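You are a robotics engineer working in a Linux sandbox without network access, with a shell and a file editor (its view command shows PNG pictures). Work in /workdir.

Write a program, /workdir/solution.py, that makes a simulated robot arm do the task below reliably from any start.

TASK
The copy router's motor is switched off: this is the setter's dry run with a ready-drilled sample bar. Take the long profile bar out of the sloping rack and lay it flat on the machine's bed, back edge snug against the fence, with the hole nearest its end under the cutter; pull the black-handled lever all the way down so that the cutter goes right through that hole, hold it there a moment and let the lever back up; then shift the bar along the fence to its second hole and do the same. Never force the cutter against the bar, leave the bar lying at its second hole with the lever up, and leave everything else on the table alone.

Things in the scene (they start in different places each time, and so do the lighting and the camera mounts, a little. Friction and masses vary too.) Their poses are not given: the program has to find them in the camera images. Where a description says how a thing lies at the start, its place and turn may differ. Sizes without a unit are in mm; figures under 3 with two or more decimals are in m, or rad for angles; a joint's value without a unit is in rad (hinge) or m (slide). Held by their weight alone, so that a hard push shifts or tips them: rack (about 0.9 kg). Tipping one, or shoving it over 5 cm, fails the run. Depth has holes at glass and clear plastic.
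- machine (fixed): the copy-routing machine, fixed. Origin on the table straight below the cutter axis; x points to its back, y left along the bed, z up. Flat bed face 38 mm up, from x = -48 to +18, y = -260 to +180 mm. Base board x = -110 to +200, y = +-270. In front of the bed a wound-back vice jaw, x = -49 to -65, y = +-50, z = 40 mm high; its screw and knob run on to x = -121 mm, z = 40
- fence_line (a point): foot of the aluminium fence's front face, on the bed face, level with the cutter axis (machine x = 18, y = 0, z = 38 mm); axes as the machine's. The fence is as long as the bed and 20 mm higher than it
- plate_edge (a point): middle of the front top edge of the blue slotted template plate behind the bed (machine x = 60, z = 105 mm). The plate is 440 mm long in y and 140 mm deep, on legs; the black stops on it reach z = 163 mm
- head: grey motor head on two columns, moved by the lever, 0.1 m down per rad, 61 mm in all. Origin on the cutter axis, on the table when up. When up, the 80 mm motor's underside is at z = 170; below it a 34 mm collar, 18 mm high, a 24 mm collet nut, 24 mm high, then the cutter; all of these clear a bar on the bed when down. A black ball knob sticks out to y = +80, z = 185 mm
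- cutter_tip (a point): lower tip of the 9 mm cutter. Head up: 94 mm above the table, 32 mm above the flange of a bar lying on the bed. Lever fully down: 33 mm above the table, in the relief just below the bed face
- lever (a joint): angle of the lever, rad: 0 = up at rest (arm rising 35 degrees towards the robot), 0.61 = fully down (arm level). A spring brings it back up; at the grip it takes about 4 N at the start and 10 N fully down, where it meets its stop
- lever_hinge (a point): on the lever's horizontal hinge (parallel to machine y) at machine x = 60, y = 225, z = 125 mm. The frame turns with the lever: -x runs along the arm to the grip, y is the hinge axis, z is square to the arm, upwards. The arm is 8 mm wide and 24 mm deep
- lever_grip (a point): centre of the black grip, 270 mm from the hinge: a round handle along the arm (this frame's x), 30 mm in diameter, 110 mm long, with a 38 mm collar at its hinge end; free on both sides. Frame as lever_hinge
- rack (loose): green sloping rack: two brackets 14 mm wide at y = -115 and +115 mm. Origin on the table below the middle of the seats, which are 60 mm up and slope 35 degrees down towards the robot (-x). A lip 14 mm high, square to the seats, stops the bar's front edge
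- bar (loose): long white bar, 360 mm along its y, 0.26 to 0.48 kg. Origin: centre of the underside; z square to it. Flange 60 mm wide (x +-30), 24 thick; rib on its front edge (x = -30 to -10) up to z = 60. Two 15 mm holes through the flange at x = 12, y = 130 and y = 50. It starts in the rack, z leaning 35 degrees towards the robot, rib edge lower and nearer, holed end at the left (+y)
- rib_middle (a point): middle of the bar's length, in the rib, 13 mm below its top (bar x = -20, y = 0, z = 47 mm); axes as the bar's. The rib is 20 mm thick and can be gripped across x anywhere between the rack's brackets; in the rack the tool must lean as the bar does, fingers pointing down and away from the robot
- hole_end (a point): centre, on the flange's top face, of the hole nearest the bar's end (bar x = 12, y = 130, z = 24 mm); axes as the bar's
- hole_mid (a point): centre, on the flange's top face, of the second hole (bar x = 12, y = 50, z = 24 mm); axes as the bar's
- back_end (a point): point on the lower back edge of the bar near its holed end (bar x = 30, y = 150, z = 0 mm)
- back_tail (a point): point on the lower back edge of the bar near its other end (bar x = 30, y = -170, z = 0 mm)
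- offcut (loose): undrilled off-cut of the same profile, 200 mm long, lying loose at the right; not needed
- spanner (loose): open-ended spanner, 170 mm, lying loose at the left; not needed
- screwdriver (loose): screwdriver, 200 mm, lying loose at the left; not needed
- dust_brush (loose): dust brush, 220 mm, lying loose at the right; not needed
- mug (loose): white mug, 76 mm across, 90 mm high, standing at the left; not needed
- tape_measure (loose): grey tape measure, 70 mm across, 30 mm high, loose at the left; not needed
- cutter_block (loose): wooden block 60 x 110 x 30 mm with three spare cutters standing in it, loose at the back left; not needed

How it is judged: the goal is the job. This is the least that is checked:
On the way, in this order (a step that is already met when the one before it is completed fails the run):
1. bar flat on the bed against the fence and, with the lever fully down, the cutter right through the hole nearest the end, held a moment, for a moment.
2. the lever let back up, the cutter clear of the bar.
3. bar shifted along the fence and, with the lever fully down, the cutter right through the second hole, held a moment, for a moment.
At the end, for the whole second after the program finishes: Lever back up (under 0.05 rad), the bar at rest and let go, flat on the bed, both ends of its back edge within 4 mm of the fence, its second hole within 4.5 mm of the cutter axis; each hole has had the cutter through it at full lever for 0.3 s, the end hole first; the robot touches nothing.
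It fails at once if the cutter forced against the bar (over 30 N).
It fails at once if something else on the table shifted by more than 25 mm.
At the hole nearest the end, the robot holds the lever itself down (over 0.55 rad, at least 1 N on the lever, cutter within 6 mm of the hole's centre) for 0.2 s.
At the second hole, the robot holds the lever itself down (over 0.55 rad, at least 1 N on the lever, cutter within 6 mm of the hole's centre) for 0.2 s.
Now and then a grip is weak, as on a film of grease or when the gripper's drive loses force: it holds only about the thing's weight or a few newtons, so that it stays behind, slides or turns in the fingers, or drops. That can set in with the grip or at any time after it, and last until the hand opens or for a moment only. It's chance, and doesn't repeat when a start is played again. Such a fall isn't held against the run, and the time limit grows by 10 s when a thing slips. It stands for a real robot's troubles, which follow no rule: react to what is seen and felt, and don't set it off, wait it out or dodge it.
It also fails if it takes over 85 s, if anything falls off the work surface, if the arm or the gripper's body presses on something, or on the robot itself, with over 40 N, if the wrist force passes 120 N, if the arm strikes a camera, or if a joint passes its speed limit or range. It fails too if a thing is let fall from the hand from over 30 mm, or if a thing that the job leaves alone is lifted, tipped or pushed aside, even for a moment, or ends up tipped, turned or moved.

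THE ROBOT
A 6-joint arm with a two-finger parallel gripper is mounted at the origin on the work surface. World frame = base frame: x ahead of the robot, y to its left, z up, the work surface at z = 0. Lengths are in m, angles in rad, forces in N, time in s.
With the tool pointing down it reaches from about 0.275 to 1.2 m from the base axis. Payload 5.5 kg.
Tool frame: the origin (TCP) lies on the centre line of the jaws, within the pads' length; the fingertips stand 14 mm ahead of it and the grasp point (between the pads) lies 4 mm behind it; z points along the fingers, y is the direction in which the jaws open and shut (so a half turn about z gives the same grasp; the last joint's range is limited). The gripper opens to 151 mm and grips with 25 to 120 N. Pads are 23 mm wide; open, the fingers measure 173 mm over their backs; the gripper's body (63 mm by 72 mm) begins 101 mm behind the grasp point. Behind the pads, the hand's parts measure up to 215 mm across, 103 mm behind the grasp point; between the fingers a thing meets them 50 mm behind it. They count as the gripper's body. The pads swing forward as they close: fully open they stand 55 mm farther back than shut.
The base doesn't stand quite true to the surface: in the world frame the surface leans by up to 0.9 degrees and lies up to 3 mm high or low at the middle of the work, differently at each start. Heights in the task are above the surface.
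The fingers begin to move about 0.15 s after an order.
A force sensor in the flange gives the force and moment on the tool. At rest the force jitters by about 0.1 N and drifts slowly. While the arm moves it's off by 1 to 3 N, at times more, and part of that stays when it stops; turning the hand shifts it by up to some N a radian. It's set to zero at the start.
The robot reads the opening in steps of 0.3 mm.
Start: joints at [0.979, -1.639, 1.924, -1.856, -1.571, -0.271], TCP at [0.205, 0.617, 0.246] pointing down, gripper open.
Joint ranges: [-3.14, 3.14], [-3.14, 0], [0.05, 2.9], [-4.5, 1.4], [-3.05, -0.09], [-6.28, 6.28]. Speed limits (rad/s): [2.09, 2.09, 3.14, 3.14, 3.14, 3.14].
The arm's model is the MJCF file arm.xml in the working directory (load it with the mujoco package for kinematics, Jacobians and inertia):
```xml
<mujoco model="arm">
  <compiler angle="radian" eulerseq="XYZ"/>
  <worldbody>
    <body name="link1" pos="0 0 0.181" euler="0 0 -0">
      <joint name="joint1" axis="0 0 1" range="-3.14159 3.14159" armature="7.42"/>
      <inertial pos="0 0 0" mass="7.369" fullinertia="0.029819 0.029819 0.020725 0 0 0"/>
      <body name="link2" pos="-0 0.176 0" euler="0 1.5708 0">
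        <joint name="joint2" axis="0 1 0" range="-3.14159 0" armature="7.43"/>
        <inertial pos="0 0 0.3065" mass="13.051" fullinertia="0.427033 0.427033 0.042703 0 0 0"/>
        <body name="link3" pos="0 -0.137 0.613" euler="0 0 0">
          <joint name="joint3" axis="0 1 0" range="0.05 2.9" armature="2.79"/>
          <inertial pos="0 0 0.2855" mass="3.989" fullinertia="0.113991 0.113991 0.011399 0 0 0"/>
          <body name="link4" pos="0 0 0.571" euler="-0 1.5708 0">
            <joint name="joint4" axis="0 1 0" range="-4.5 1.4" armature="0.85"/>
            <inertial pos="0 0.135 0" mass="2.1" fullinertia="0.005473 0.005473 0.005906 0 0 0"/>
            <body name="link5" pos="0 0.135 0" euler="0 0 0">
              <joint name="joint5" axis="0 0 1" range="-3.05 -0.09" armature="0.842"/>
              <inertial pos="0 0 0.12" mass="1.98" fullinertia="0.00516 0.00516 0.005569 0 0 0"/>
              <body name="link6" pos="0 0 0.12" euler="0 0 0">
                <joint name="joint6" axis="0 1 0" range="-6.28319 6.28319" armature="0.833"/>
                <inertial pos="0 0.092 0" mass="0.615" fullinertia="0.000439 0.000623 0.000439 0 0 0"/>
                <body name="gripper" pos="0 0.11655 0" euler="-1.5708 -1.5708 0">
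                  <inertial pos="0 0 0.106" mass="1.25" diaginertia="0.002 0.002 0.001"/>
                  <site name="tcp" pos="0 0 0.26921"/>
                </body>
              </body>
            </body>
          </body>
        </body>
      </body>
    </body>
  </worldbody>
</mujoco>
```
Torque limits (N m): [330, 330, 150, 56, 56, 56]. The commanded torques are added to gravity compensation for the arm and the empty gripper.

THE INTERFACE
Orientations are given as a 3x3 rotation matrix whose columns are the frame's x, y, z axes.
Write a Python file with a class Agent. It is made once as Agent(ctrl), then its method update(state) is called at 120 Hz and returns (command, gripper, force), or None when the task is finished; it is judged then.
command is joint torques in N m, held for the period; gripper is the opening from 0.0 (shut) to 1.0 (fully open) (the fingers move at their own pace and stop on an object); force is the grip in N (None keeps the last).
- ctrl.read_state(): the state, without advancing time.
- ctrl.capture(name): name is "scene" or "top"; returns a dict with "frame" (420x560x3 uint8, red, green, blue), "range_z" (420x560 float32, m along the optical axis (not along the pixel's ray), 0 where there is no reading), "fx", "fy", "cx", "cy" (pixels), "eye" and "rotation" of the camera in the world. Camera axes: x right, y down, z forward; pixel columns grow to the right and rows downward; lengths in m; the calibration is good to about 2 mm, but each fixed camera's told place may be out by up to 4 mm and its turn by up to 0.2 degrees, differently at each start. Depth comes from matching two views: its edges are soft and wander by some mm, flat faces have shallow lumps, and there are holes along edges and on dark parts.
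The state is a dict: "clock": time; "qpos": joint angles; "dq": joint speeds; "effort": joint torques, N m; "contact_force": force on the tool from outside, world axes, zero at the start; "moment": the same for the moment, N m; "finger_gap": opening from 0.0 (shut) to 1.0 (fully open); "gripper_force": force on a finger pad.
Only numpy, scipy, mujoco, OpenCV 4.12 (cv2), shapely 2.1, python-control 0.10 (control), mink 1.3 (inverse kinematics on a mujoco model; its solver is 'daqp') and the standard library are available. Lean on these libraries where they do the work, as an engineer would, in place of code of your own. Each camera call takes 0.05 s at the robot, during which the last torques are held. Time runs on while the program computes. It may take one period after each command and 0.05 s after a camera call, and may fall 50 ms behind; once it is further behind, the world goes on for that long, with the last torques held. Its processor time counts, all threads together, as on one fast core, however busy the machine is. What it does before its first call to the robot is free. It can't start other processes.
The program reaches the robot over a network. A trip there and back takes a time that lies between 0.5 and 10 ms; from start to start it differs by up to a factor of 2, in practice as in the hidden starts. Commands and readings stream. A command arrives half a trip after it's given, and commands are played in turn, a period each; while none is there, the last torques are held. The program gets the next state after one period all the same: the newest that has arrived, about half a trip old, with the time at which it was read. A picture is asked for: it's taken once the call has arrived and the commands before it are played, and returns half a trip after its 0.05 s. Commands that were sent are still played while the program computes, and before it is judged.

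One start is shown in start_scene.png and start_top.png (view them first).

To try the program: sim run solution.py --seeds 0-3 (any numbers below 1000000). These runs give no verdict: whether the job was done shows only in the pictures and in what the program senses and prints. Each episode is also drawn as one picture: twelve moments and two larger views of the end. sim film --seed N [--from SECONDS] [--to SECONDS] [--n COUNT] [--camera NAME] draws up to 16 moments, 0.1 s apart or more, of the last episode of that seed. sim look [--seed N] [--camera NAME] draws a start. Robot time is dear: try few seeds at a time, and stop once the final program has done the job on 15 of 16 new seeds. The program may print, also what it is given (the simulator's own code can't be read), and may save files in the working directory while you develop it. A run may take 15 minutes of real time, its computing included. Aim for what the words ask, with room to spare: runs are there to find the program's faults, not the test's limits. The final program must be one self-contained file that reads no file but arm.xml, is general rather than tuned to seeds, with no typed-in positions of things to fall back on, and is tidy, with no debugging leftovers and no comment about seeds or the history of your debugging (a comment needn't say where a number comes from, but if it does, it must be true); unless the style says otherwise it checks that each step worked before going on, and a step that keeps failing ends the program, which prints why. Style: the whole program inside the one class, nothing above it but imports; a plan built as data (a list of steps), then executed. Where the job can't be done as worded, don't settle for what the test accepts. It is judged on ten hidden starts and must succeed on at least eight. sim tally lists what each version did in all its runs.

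View /workdir/start_scene.png

View /workdir/start_top.png

```bash
cd /workdir; ls -la; cat arm.xml; sim --help; sim run --help; sim film --help; sim look --help; nproc; python -V; python -c "import matplotlib; print(1)"
```

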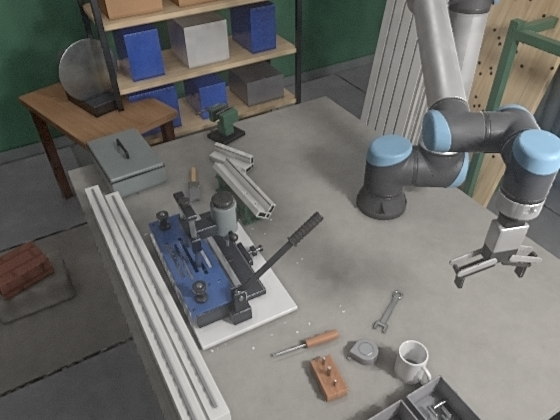

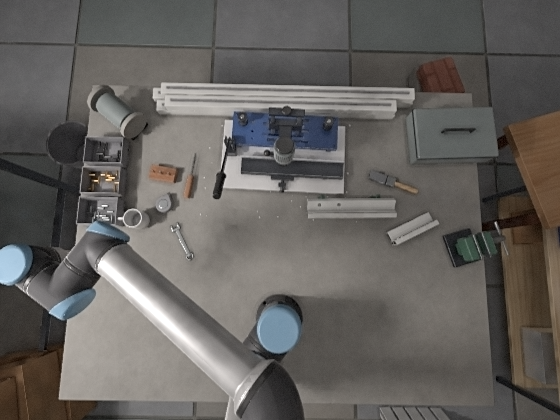

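```text
total 656
drwxr-xr-x  3 agent agent   4096 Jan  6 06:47 .
drwxr-xr-x 23 root  root    4096 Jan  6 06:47 ..
-rw-r--r--  1 agent agent   1917 Jan  1  1970 arm.xml
drwxr-xr-x  2 agent agent   4096 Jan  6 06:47 pics
-rw-r--r--  1 agent agent 340412 Jan  1  1970 start_scene.png
-rw-r--r--  1 agent agent 310355 Jan  1  1970 start_top.png
<mujoco model="arm">
  <compiler angle="radian" eulerseq="XYZ"/>
  <worldbody>
    <body name="link1" pos="0 0 0.181" euler="0 0 -0">
      <joint name="joint1" axis="0 0 1" range="-3.14159 3.14159" armature="7.42"/>
      <inertial pos="0 0 0" mass="7.369" fullinertia="0.029819 0.029819 0.020725 0 0 0"/>
      <body name="link2" pos="-0 0.176 0" euler="0 1.5708 0">
        <joint name="joint2" axis="0 1 0" range="-3.14159 0" armature="7.43"/>
        <inertial pos="0 0 0.3065" mass="13.051" fullinertia="0.427033 0.427033 0.042703 0 0 0"/>
        <body name="link3" pos="0 -0.137 0.613" euler="0 0 0">
          <joint name="joint3" axis="0 1 0" range="0.05 2.9" armature="2.79"/>
          <inertial pos="0 0 0.2855" mass="3.989" fullinertia="0.113991 0.113991 0.011399 0 0 0"/>
          <body name="link4" pos="0 0 0.571" euler="-0 1.5708 0">
            <joint name="joint4" axis="0 1 0" range="-4.5 1.4" armature="0.85"/>
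            <inertial pos="0 0.135 0" mass="2.1" fullinertia="0.005473 0.005473 0.005906 0 0 0"/>
            <body name="link5" pos="0 0.135 0" euler="0 0 0">
              <joint name="joint5" axis="0 0 1" range="-3.05 -0.09" armature="0.842"/>
              <inertial pos="0 0 0.12" mass="1.98" fullinertia="0.00516 0.00516 0.005569 0 0 0"/>
              <body name="link6" pos="0 0 0.12" euler="0 0 0">
                <joint name="joint6" axis="0 1 0" range="-6.28319 6.28319" armature="0.833"/>
                <inertial pos="0 0.092 0" mass="0.615" fullinertia="0.000439 0.000623 0.000439 0 0 0"/>
                <body name="gripper" pos="0 0.11655 0" euler="-1.5708 -1.5708 0">
                  <inertial pos="0 0 0.106" mass="1.25" diaginertia="0.002 0.002 0.001"/>
                  <site name="tcp" pos="0 0 0.26921"/>
                </body>
              </body>
            </body>
          </body>
        </body>
      </body>
    </body>
  </worldbody>
</mujoco>usage: sim [-h] {run,look,film,tally} ...

positional arguments:
  {run,look,film,tally}

options:
  -h, --help            show this help message and exit
usage: sim run [-h] [--seeds SEEDS] [--film] program

positional arguments:
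  program

options:
  -h, --help     show this help message and exit
  --seeds SEEDS
  --film
usage: sim film [-h] [--seed SEED] [--from START] [--to STOP] [--n N]
                [--camera CAMERA]

options:
  -h, --help       show this help message and exit
  --seed SEED
  --from START
  --to STOP
  --n N
  --camera CAMERA
usage: sim look [-h] [--seed SEED] [--camera CAMERA]

options:
  -h, --help       show this help message and exit
  --seed SEED
  --camera CAMERA
4
Python 3.13.15
1
```

```bash
cd /workdir; mkdir -p data; cat > cap.py <<'E'
import numpy as np, pickle, os, time
class Agent:
    def __init__(s, ctrl):
        s.c=ctrl
        st=ctrl.read_state(); print(st)
        d={n:[ctrl.capture(n) for _ in range(3)] for n in ('top','scene')}
        k=len(os.listdir('data'))
        pickle.dump(d,open('data/c_%.5f.pkl'%d['top'][0]['eye'][0],'wb'))
        for n in d: print(n,{k:v for k,v in d[n][0].items() if k not in('frame','range_z')})
        print(ctrl.read_state()['clock'])
    def update(s,st): return None
E
sim run cap.py --seeds 0-5; ls data pics; sim tally
```

```text
seed 0: ran (1.64 s)
  peaks (forces smoothed over 0.04 s; joint_speed as a share of its limit): {'wrist_N': 0.49, 'joint_speed': 0.0}
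  printed:
    {'clock': 0.0, 'qpos': array([ 0.97899796, -1.63832769,  1.9251565 , -1.85599207, -1.57079879,
           -0.27100471]), 'dq': array([ 1.05856226e-03, -6.14226093e-04, -2.13602508e-03, -8.94065699e-04,
           -1.76473836e-03, -7.03785295e-05]), 'effort': array([ 7.26086703e-02, -4.08696419e+01, -4.70550269e+01, -4.56962553e+00,
           -2.88418320e-02,  2.65613062e-02]), 'contact_force': array([0., 0., 0.]), 'moment': array([-6.39075178e-05, -8.99199192e-04,  5.43934943e-04]), 'gripper_force': 0.0, 'finger_gap': 0.9991777188328912}
    top {'fx': 343.16522665538156, 'fy': 343.16522665538156, 'cx': 277.40956256928933, 'cy': 207.8168249647895, 'eye': array([ 0.22744269, -0.00330272,  1.47471374]), 'rotation': array([[-0.00588438, -0.98525618,  0.1709843 ],
           [-0.99995894,  0.00697596,  0.00578399],
           [-0.00689149, -0.17094325, -0.98525678]])}
    scene {'fx': 481.48288024691095, 'fy': 481.48288024691095, 'cx': 277.70394617198383, 'cy': 204.85323642674197, 'eye': array([1.01697444, 1.0632411 , 1.21769804]), 'rotation': array([[-0.87850178,  0.3082444 , -0.36499316],
           [ 0.47760684,  0.58464031, -0.6558105 ],
           [ 0.0112398 , -0.75045392, -0.66082719]])}
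    0.3417
seed 1: ran (1.64 s)
  peaks (forces smoothed over 0.04 s; joint_speed as a share of its limit): {'wrist_N': 0.5, 'joint_speed': 0.0}
  printed:
    {'clock': 0.0, 'qpos': array([ 0.9790067 , -1.63833647,  1.925158  , -1.85599141, -1.57079705,
           -0.2709989 ]), 'dq': array([-3.99513273e-04,  4.14390130e-04, -1.83103469e-03, -9.81265359e-05,
            2.29131922e-03,  1.77044639e-03]), 'effort': array([-6.06782644e-01, -3.97579905e+01, -4.72463172e+01, -4.60509683e+00,
            2.85996869e-02,  6.15253742e-02]), 'contact_force': array([0., 0., 0.]), 'moment': array([0.01042223, 0.00694775, 0.00392721]), 'gripper_force': 0.0, 'finger_gap': 0.9991777188328912}
    top {'fx': 343.16522665538156, 'fy': 343.16522665538156, 'cx': 277.40956256928933, 'cy': 207.8168249647895, 'eye': array([0.23061751, 0.02005767, 1.49740773]), 'rotation': array([[-1.99817233e-02, -9.85925821e-01,  1.65984955e-01],
           [-9.99797201e-01,  2.01207379e-02, -8.44148664e-04],
           [-2.50747181e-03, -1.65968161e-01, -9.86127924e-01]])}
    scene {'fx': 481.48288024691095, 'fy': 481.48288024691095, 'cx': 277.70394617198383, 'cy': 204.85323642674197, 'eye': array([1.0330559 , 1.0523306 , 1.16174909]), 'rotation': array([[-0.87204573,  0.30600233, -0.38196705],
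           [ 0.48916503,  0.57034441, -0.65986728],
           [ 0.01593185, -0.76227936, -0.64705205]])}
    0.3417
seed 2: ran (1.66 s)
  peaks (forces smoothed over 0.04 s; joint_speed as a share of its limit): {'wrist_N': 0.49, 'joint_speed': 0.0}
  printed:
    {'clock': 0.0, 'qpos': array([ 0.9790018 , -1.63832295,  1.92515368, -1.855993  , -1.57080085,
           -0.2709971 ]), 'dq': array([-0.00066033, -0.00090215,  0.00131515,  0.00075328,  0.00127355,
           -0.00162114]), 'effort': array([ 2.36740705e-01, -4.12910461e+01, -4.70039453e+01, -4.56042584e+00,
           -1.93186148e-02, -4.74163710e-02]), 'contact_force': array([0., 0., 0.]), 'moment': array([-0.00015999,  0.00151412,  0.00114179]), 'gripper_force': 0.0, 'finger_gap': 0.9991777188328912}
    top {'fx': 343.16522665538156, 'fy': 343.16522665538156, 'cx': 277.40956256928933, 'cy': 207.8168249647895, 'eye': array([0.21775152, 0.02115623, 1.49675099]), 'rotation': array([[ 0.01469251, -0.98415866,  0.17668013],
           [-0.99978843, -0.01700373, -0.01157439],
           [ 0.01439525, -0.17647269, -0.98420027]])}
    scene {'fx': 481.48288024691095, 'fy': 481.48288024691095, 'cx': 277.70394617198383, 'cy': 204.85323642674197, 'eye': array([1.03343108, 1.06542578, 1.20607914]), 'rotation': array([[-0.8698229 ,  0.33487995, -0.3623031 ],
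           [ 0.49303711,  0.56328593, -0.663041  ],
           [-0.0179589 , -0.75535712, -0.65506724]])}
    0.3583
seed 3: ran (1.63 s)
  peaks (forces smoothed over 0.04 s; joint_speed as a share of its limit): {'wrist_N': 0.51, 'joint_speed': 0.0}
  printed:
    {'clock': 0.0, 'qpos': array([ 0.97899401, -1.63832209,  1.92515086, -1.85599363, -1.57079823,
           -0.27100024]), 'dq': array([-0.00100671,  0.00109713,  0.00020099,  0.00117181, -0.00041978,
           -0.00112573]), 'effort': array([ 7.92153868e-01, -4.15351460e+01, -4.69878329e+01, -4.48051656e+00,
            5.46876553e-02, -9.42577457e-03]), 'contact_force': array([0., 0., 0.]), 'moment': array([-0.00820484,  0.0012851 ,  0.00625476]), 'gripper_force': 0.0, 'finger_gap': 0.9991777188328912}
    top {'fx': 343.16522665538156, 'fy': 343.16522665538156, 'cx': 277.40956256928933, 'cy': 207.8168249647895, 'eye': array([0.21268513, 0.01335437, 1.49348423]), 'rotation': array([[ 0.0232216 , -0.98633136,  0.16312942],
           [-0.9996798 , -0.02126847,  0.01370936],
           [-0.01005246, -0.16339553, -0.98650943]])}
    scene {'fx': 481.48288024691095, 'fy': 481.48288024691095, 'cx': 277.70394617198383, 'cy': 204.85323642674197, 'eye': array([1.01729516, 1.0568395 , 1.2060726 ]), 'rotation': array([[-0.87344822,  0.33193459, -0.35624097],
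           [ 0.48663122,  0.57002148, -0.66201629],
           [-0.0166811 , -0.75159493, -0.65941399]])}
    0.3333
seed 4: ran (1.63 s)
  peaks (forces smoothed over 0.04 s; joint_speed as a share of its limit): {'wrist_N': 0.48, 'joint_speed': 0.0}
  printed:
    {'clock': 0.0, 'qpos': array([ 0.97900539, -1.63833592,  1.92515868, -1.85598779, -1.57079738,
           -0.27100031]), 'dq': array([-0.00022419,  0.00054681, -0.00062554, -0.00095371, -0.0009773 ,
            0.00043268]), 'effort': array([-4.51625685e-01, -3.99146719e+01, -4.72913220e+01, -4.58801900e+00,
           -8.48408002e-02, -3.59925086e-02]), 'contact_force': array([0., 0., 0.]), 'moment': array([ 0.00145548, -0.00272222,  0.01273867]), 'gripper_force': 0.0, 'finger_gap': 0.9991777188328912}
    top {'fx': 343.16522665538156, 'fy': 343.16522665538156, 'cx': 277.40956256928933, 'cy': 207.8168249647895, 'eye': array([0.22590981, 0.00998867, 1.50401991]), 'rotation': array([[ 0.01306425, -0.98519486,  0.1709398 ],
           [-0.99987826, -0.01141286,  0.0106398 ],
           [-0.00853136, -0.17105799, -0.98522403]])}
    scene {'fx': 481.48288024691095, 'fy': 481.48288024691095, 'cx': 277.70394617198383, 'cy': 204.85323642674197, 'eye': array([1.04345344, 1.09086516, 1.18813812]), 'rotation': array([[-8.65270735e-01,  3.20172448e-01, -3.85741050e-01],
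           [ 5.01304820e-01,  5.52904653e-01, -6.65574881e-01],
           [ 1.79282449e-04, -7.69276314e-01, -6.38916207e-01]])}
    0.3333
seed 5: ran (1.64 s)
  peaks (forces smoothed over 0.04 s; joint_speed as a share of its limit): {'wrist_N': 0.49, 'joint_speed': 0.0}
  printed:
    {'clock': 0.0, 'qpos': array([ 0.9790011 , -1.63832506,  1.92515242, -1.8559972 , -1.5707966 ,
           -0.27100284]), 'dq': array([ 0.0005808 ,  0.00227122, -0.00105892, -0.00189365,  0.00064936,
           -0.00010268]), 'effort': array([ 9.25322200e-02, -4.15003158e+01, -4.70761965e+01, -4.50314640e+00,
           -1.07998621e-01,  3.06326038e-02]), 'contact_force': array([0., 0., 0.]), 'moment': array([-0.01225958, -0.00431183, -0.00104591]), 'gripper_force': 0.0, 'finger_gap': 0.9991777188328912}
    top {'fx': 343.16522665538156, 'fy': 343.16522665538156, 'cx': 277.40956256928933, 'cy': 207.8168249647895, 'eye': array([0.22135513, 0.01217265, 1.48534772]), 'rotation': array([[-0.0147142 , -0.98585654,  0.16694422],
           [-0.99989101,  0.0143063 , -0.00364573],
           [ 0.00120581, -0.16697967, -0.9859596 ]])}
    scene {'fx': 481.48288024691095, 'fy': 481.48288024691095, 'cx': 277.70394617198383, 'cy': 204.85323642674197, 'eye': array([1.02236285, 1.04444369, 1.20541518]), 'rotation': array([[-0.889559  ,  0.28274498, -0.35880366],
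           [ 0.45611289,  0.59342612, -0.66317906],
           [ 0.02541291, -0.75359188, -0.65685118]])}
    0.3417
6 run
data:
c_0.21269.pkl
c_0.21775.pkl
c_0.22136.pkl
c_0.22591.pkl
c_0.22744.pkl
c_0.23062.pkl

pics:
version 1, cap.py: 6 runs, on seeds 0-5; peak wrist force 0 N, highest fall 0 mm, largest shift of a thing to be left alone 0 mm
The program as it stands hasn't run.
```

```bash
cd /workdir; cat > v.py <<'E'
import numpy as np,pickle,glob,cv2
import matplotlib; matplotlib.use('Agg'); import matplotlib.pyplot as plt
fs=sorted(glob.glob('data/c_*.pkl'))
def cloud(c):
    v,u=np.mgrid[:420,:560]; z=c['range_z']
    P=np.stack([(u-c['cx'])/c['fx']*z,(v-c['cy'])/c['fy']*z,z],-1)@c['rotation'].T+c['eye']
    P[z<=0]=np.nan; return P
if __name__=='__main__':
  rows=[]
  for f in fs:
    d=pickle.load(open(f,'rb'))
    rows.append(np.hstack([d['top'][0]['frame'],d['scene'][0]['frame']]))
  cv2.imwrite('a.png',np.hstack([np.vstack(rows[:3]),np.vstack(rows[3:])])[...,::-1])
  d=pickle.load(open(fs[0],'rb'))
  fig,ax=plt.subplots(2,2,figsize=(20,15))
  for i,(n,sl) in enumerate((('top',np.s_[80:260,190:430]),('scene',np.s_[130:370,100:400]))):
    c=d[n][0]; ax[i,0].imshow(c['frame'][sl],interpolation='lanczos'); ax[i,1].imshow(cloud(c)[...,2][sl],vmin=-.01,vmax=.2,cmap='turbo')
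    print(np.nanstd((d[n][0]['range_z']-d[n][1]['range_z'])[(d[n][0]['range_z']>0)&(d[n][1]['range_z']>0)]),np.median(abs(d[n][0]['range_z']-d[n][1]['range_z'])))
  plt.tight_layout(); plt.savefig('b.png',dpi=90)
E
python v.py
```

View /workdir/a.png

View /workdir/b.png

```text
0.009174463 0.004419565
0.01199103 0.00499177
```

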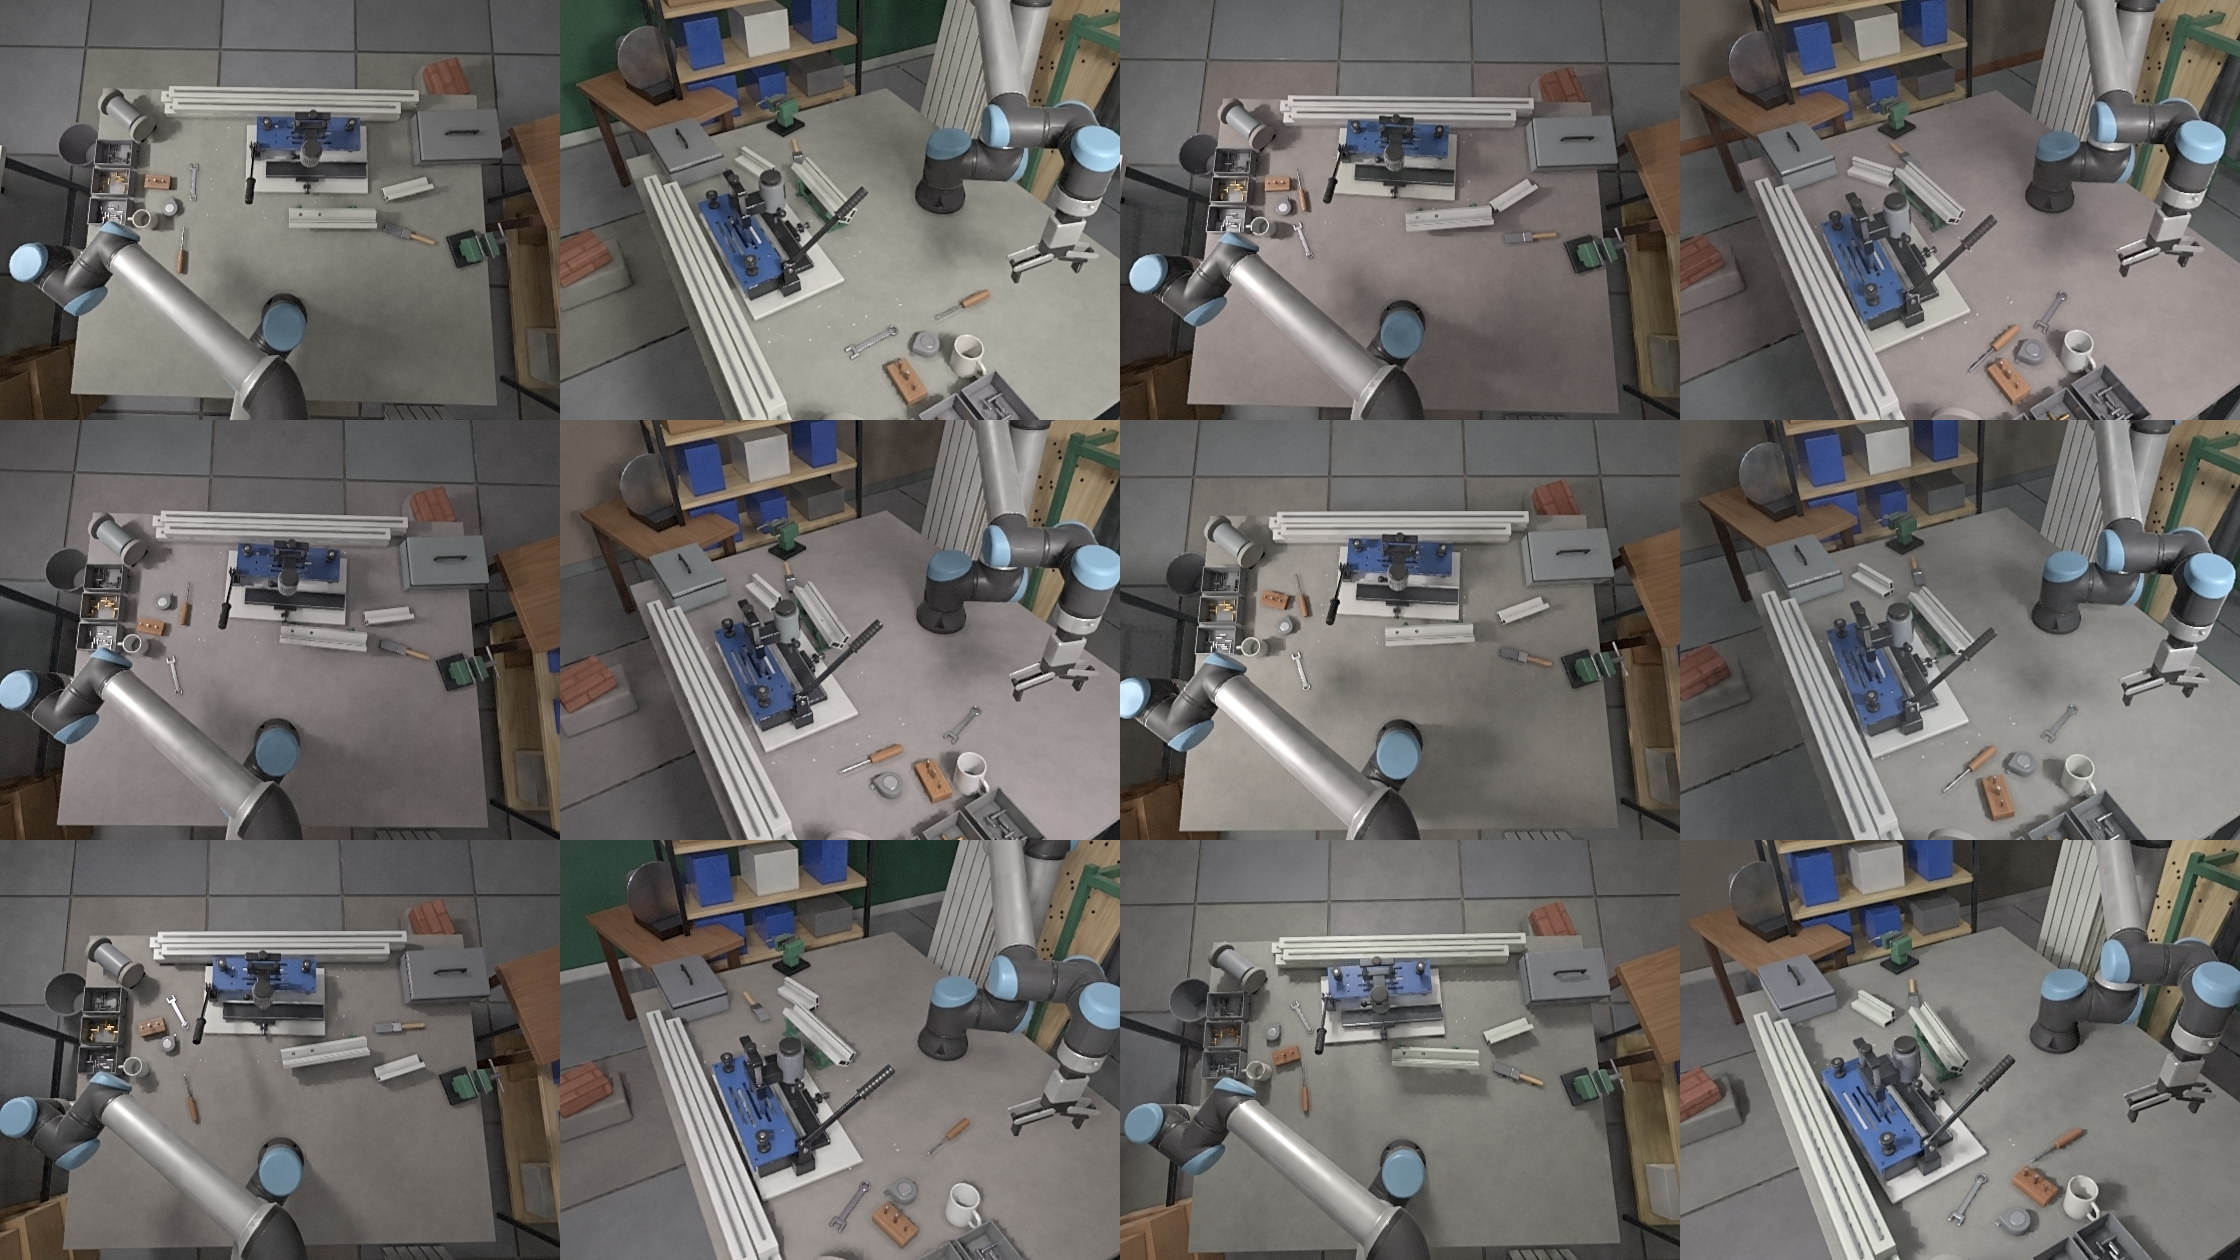

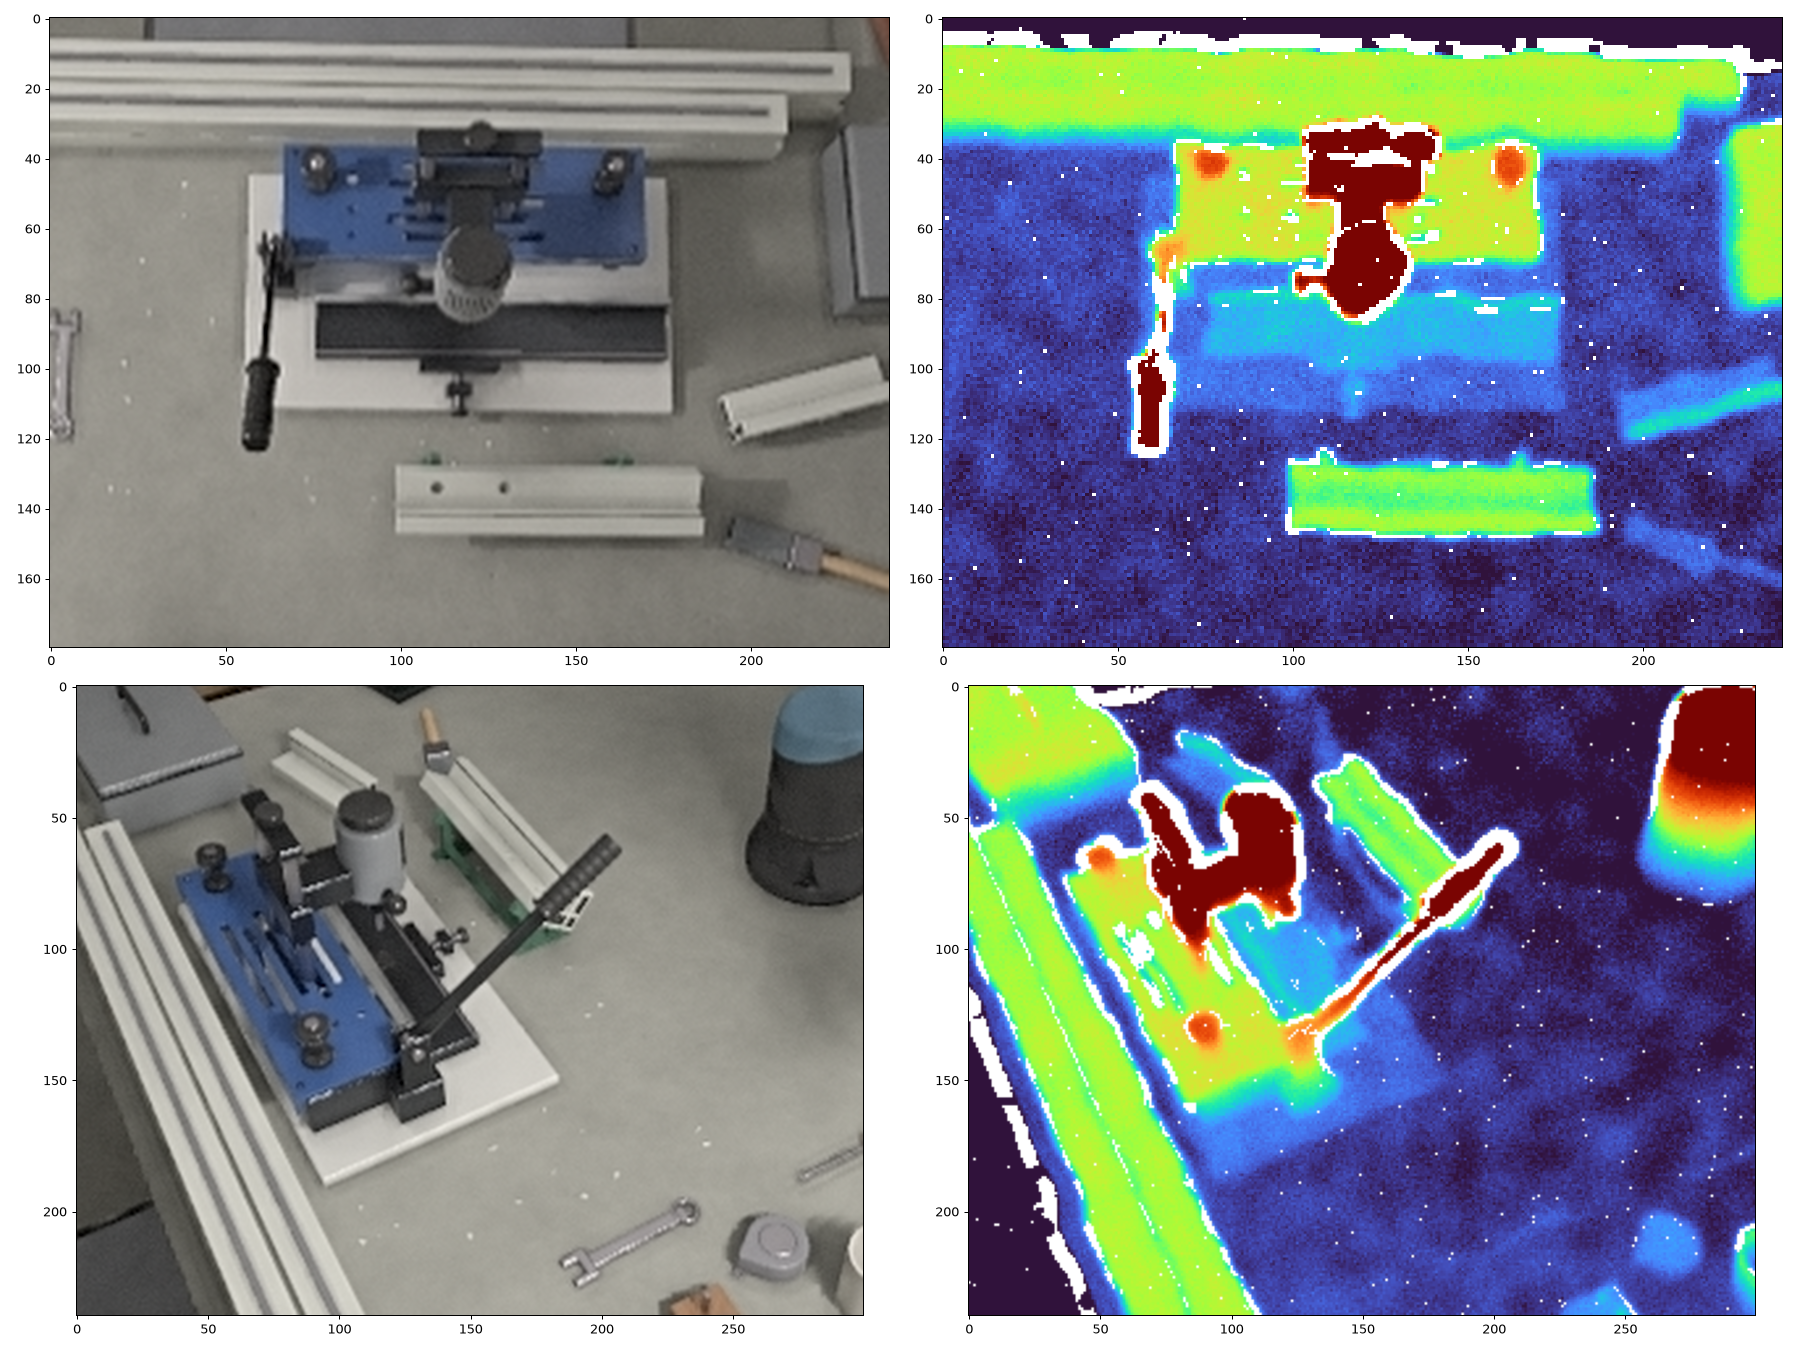

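```bash
cd /workdir; cat > v2.py <<'E'
from v import *
fig,ax=plt.subplots(2,4,figsize=(22,10))
for j,f in enumerate(fs):
  d=pickle.load(open(f,'rb'))
  for i,n in enumerate(('top','scene')):
    Ps=[cloud(c) for c in d[n]]; P=np.mean(Ps,0)
    m=(abs(P[...,2])<.025)&(P[...,0]>-.1)&(P[...,0]<.95)&(abs(P[...,1])<.7)
    A=np.dstack([P[...,0]-.6,P[...,1],np.ones_like(m)]); k=m
    for t in(.012,.008,.006,.006):
        w=np.linalg.lstsq(A[k],P[k][:,2],rcond=None)[0]; r=P[...,2]-A@w; k=m&(abs(r)<t)
    print(j,n,np.degrees(w[:2]).round(2),(w[2]*1e3).round(1),r[k].std())
    if j==0:
        for q in range(2): ax[i,q].imshow(Ps[q][...,2]-A@w,vmin=-.012,vmax=.012,cmap='RdBu')
    if j in(1,2): ax[i,j+1].imshow(r,vmin=-.012,vmax=.012,cmap='RdBu')
plt.tight_layout(); plt.savefig('a.png',dpi=80)
d=pickle.load(open(fs[4],'rb'))
t=np.mean([c['frame'] for c in d['top']],0); s=np.mean([c['frame'] for c in d['scene']],0)
g=lambda x:(255*(np.clip(x,0,255)/255)**.7).astype(np.uint8)
cv2.imwrite('b.png',np.vstack([cv2.resize(g(t[95:235,200:410]),None,fx=8,fy=8,interpolation=cv2.INTER_CUBIC),cv2.resize(g(s[150:360,120:360]),None,fx=7,fy=7,interpolation=cv2.INTER_CUBIC)])[...,::-1])
E
python v2.py
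```

View /workdir/a.png

View /workdir/b.png

```text
0 top [0.89 0.12] 2.5 0.002586692162889704
0 scene [0.93 0.17] 0.6 0.002695000297551343
1 top [0.32 0.58] 6.5 0.0026501526656197002
1 scene [0.21 0.84] -4.6 0.002683715525903913
2 top [0.01 0.79] -9.4 0.002610702980851869
2 scene [-0.18  0.62] 5.0 0.002719481118700271
3 top [-0.55 -0.17] -1.5 0.002610317789743943
3 scene [-0.55 -0.08] 4.0 0.0027218667166916824
4 top [0.01 0.55] 10.7 0.0025816066794745016
4 scene [-0.2   0.56] 7.0 0.0027259264122844475
5 top [-0.79  0.18] 0.2 0.0025941676379090273
5 scene [-0.66  0.05] -5.6 0.0026816271354457326
```

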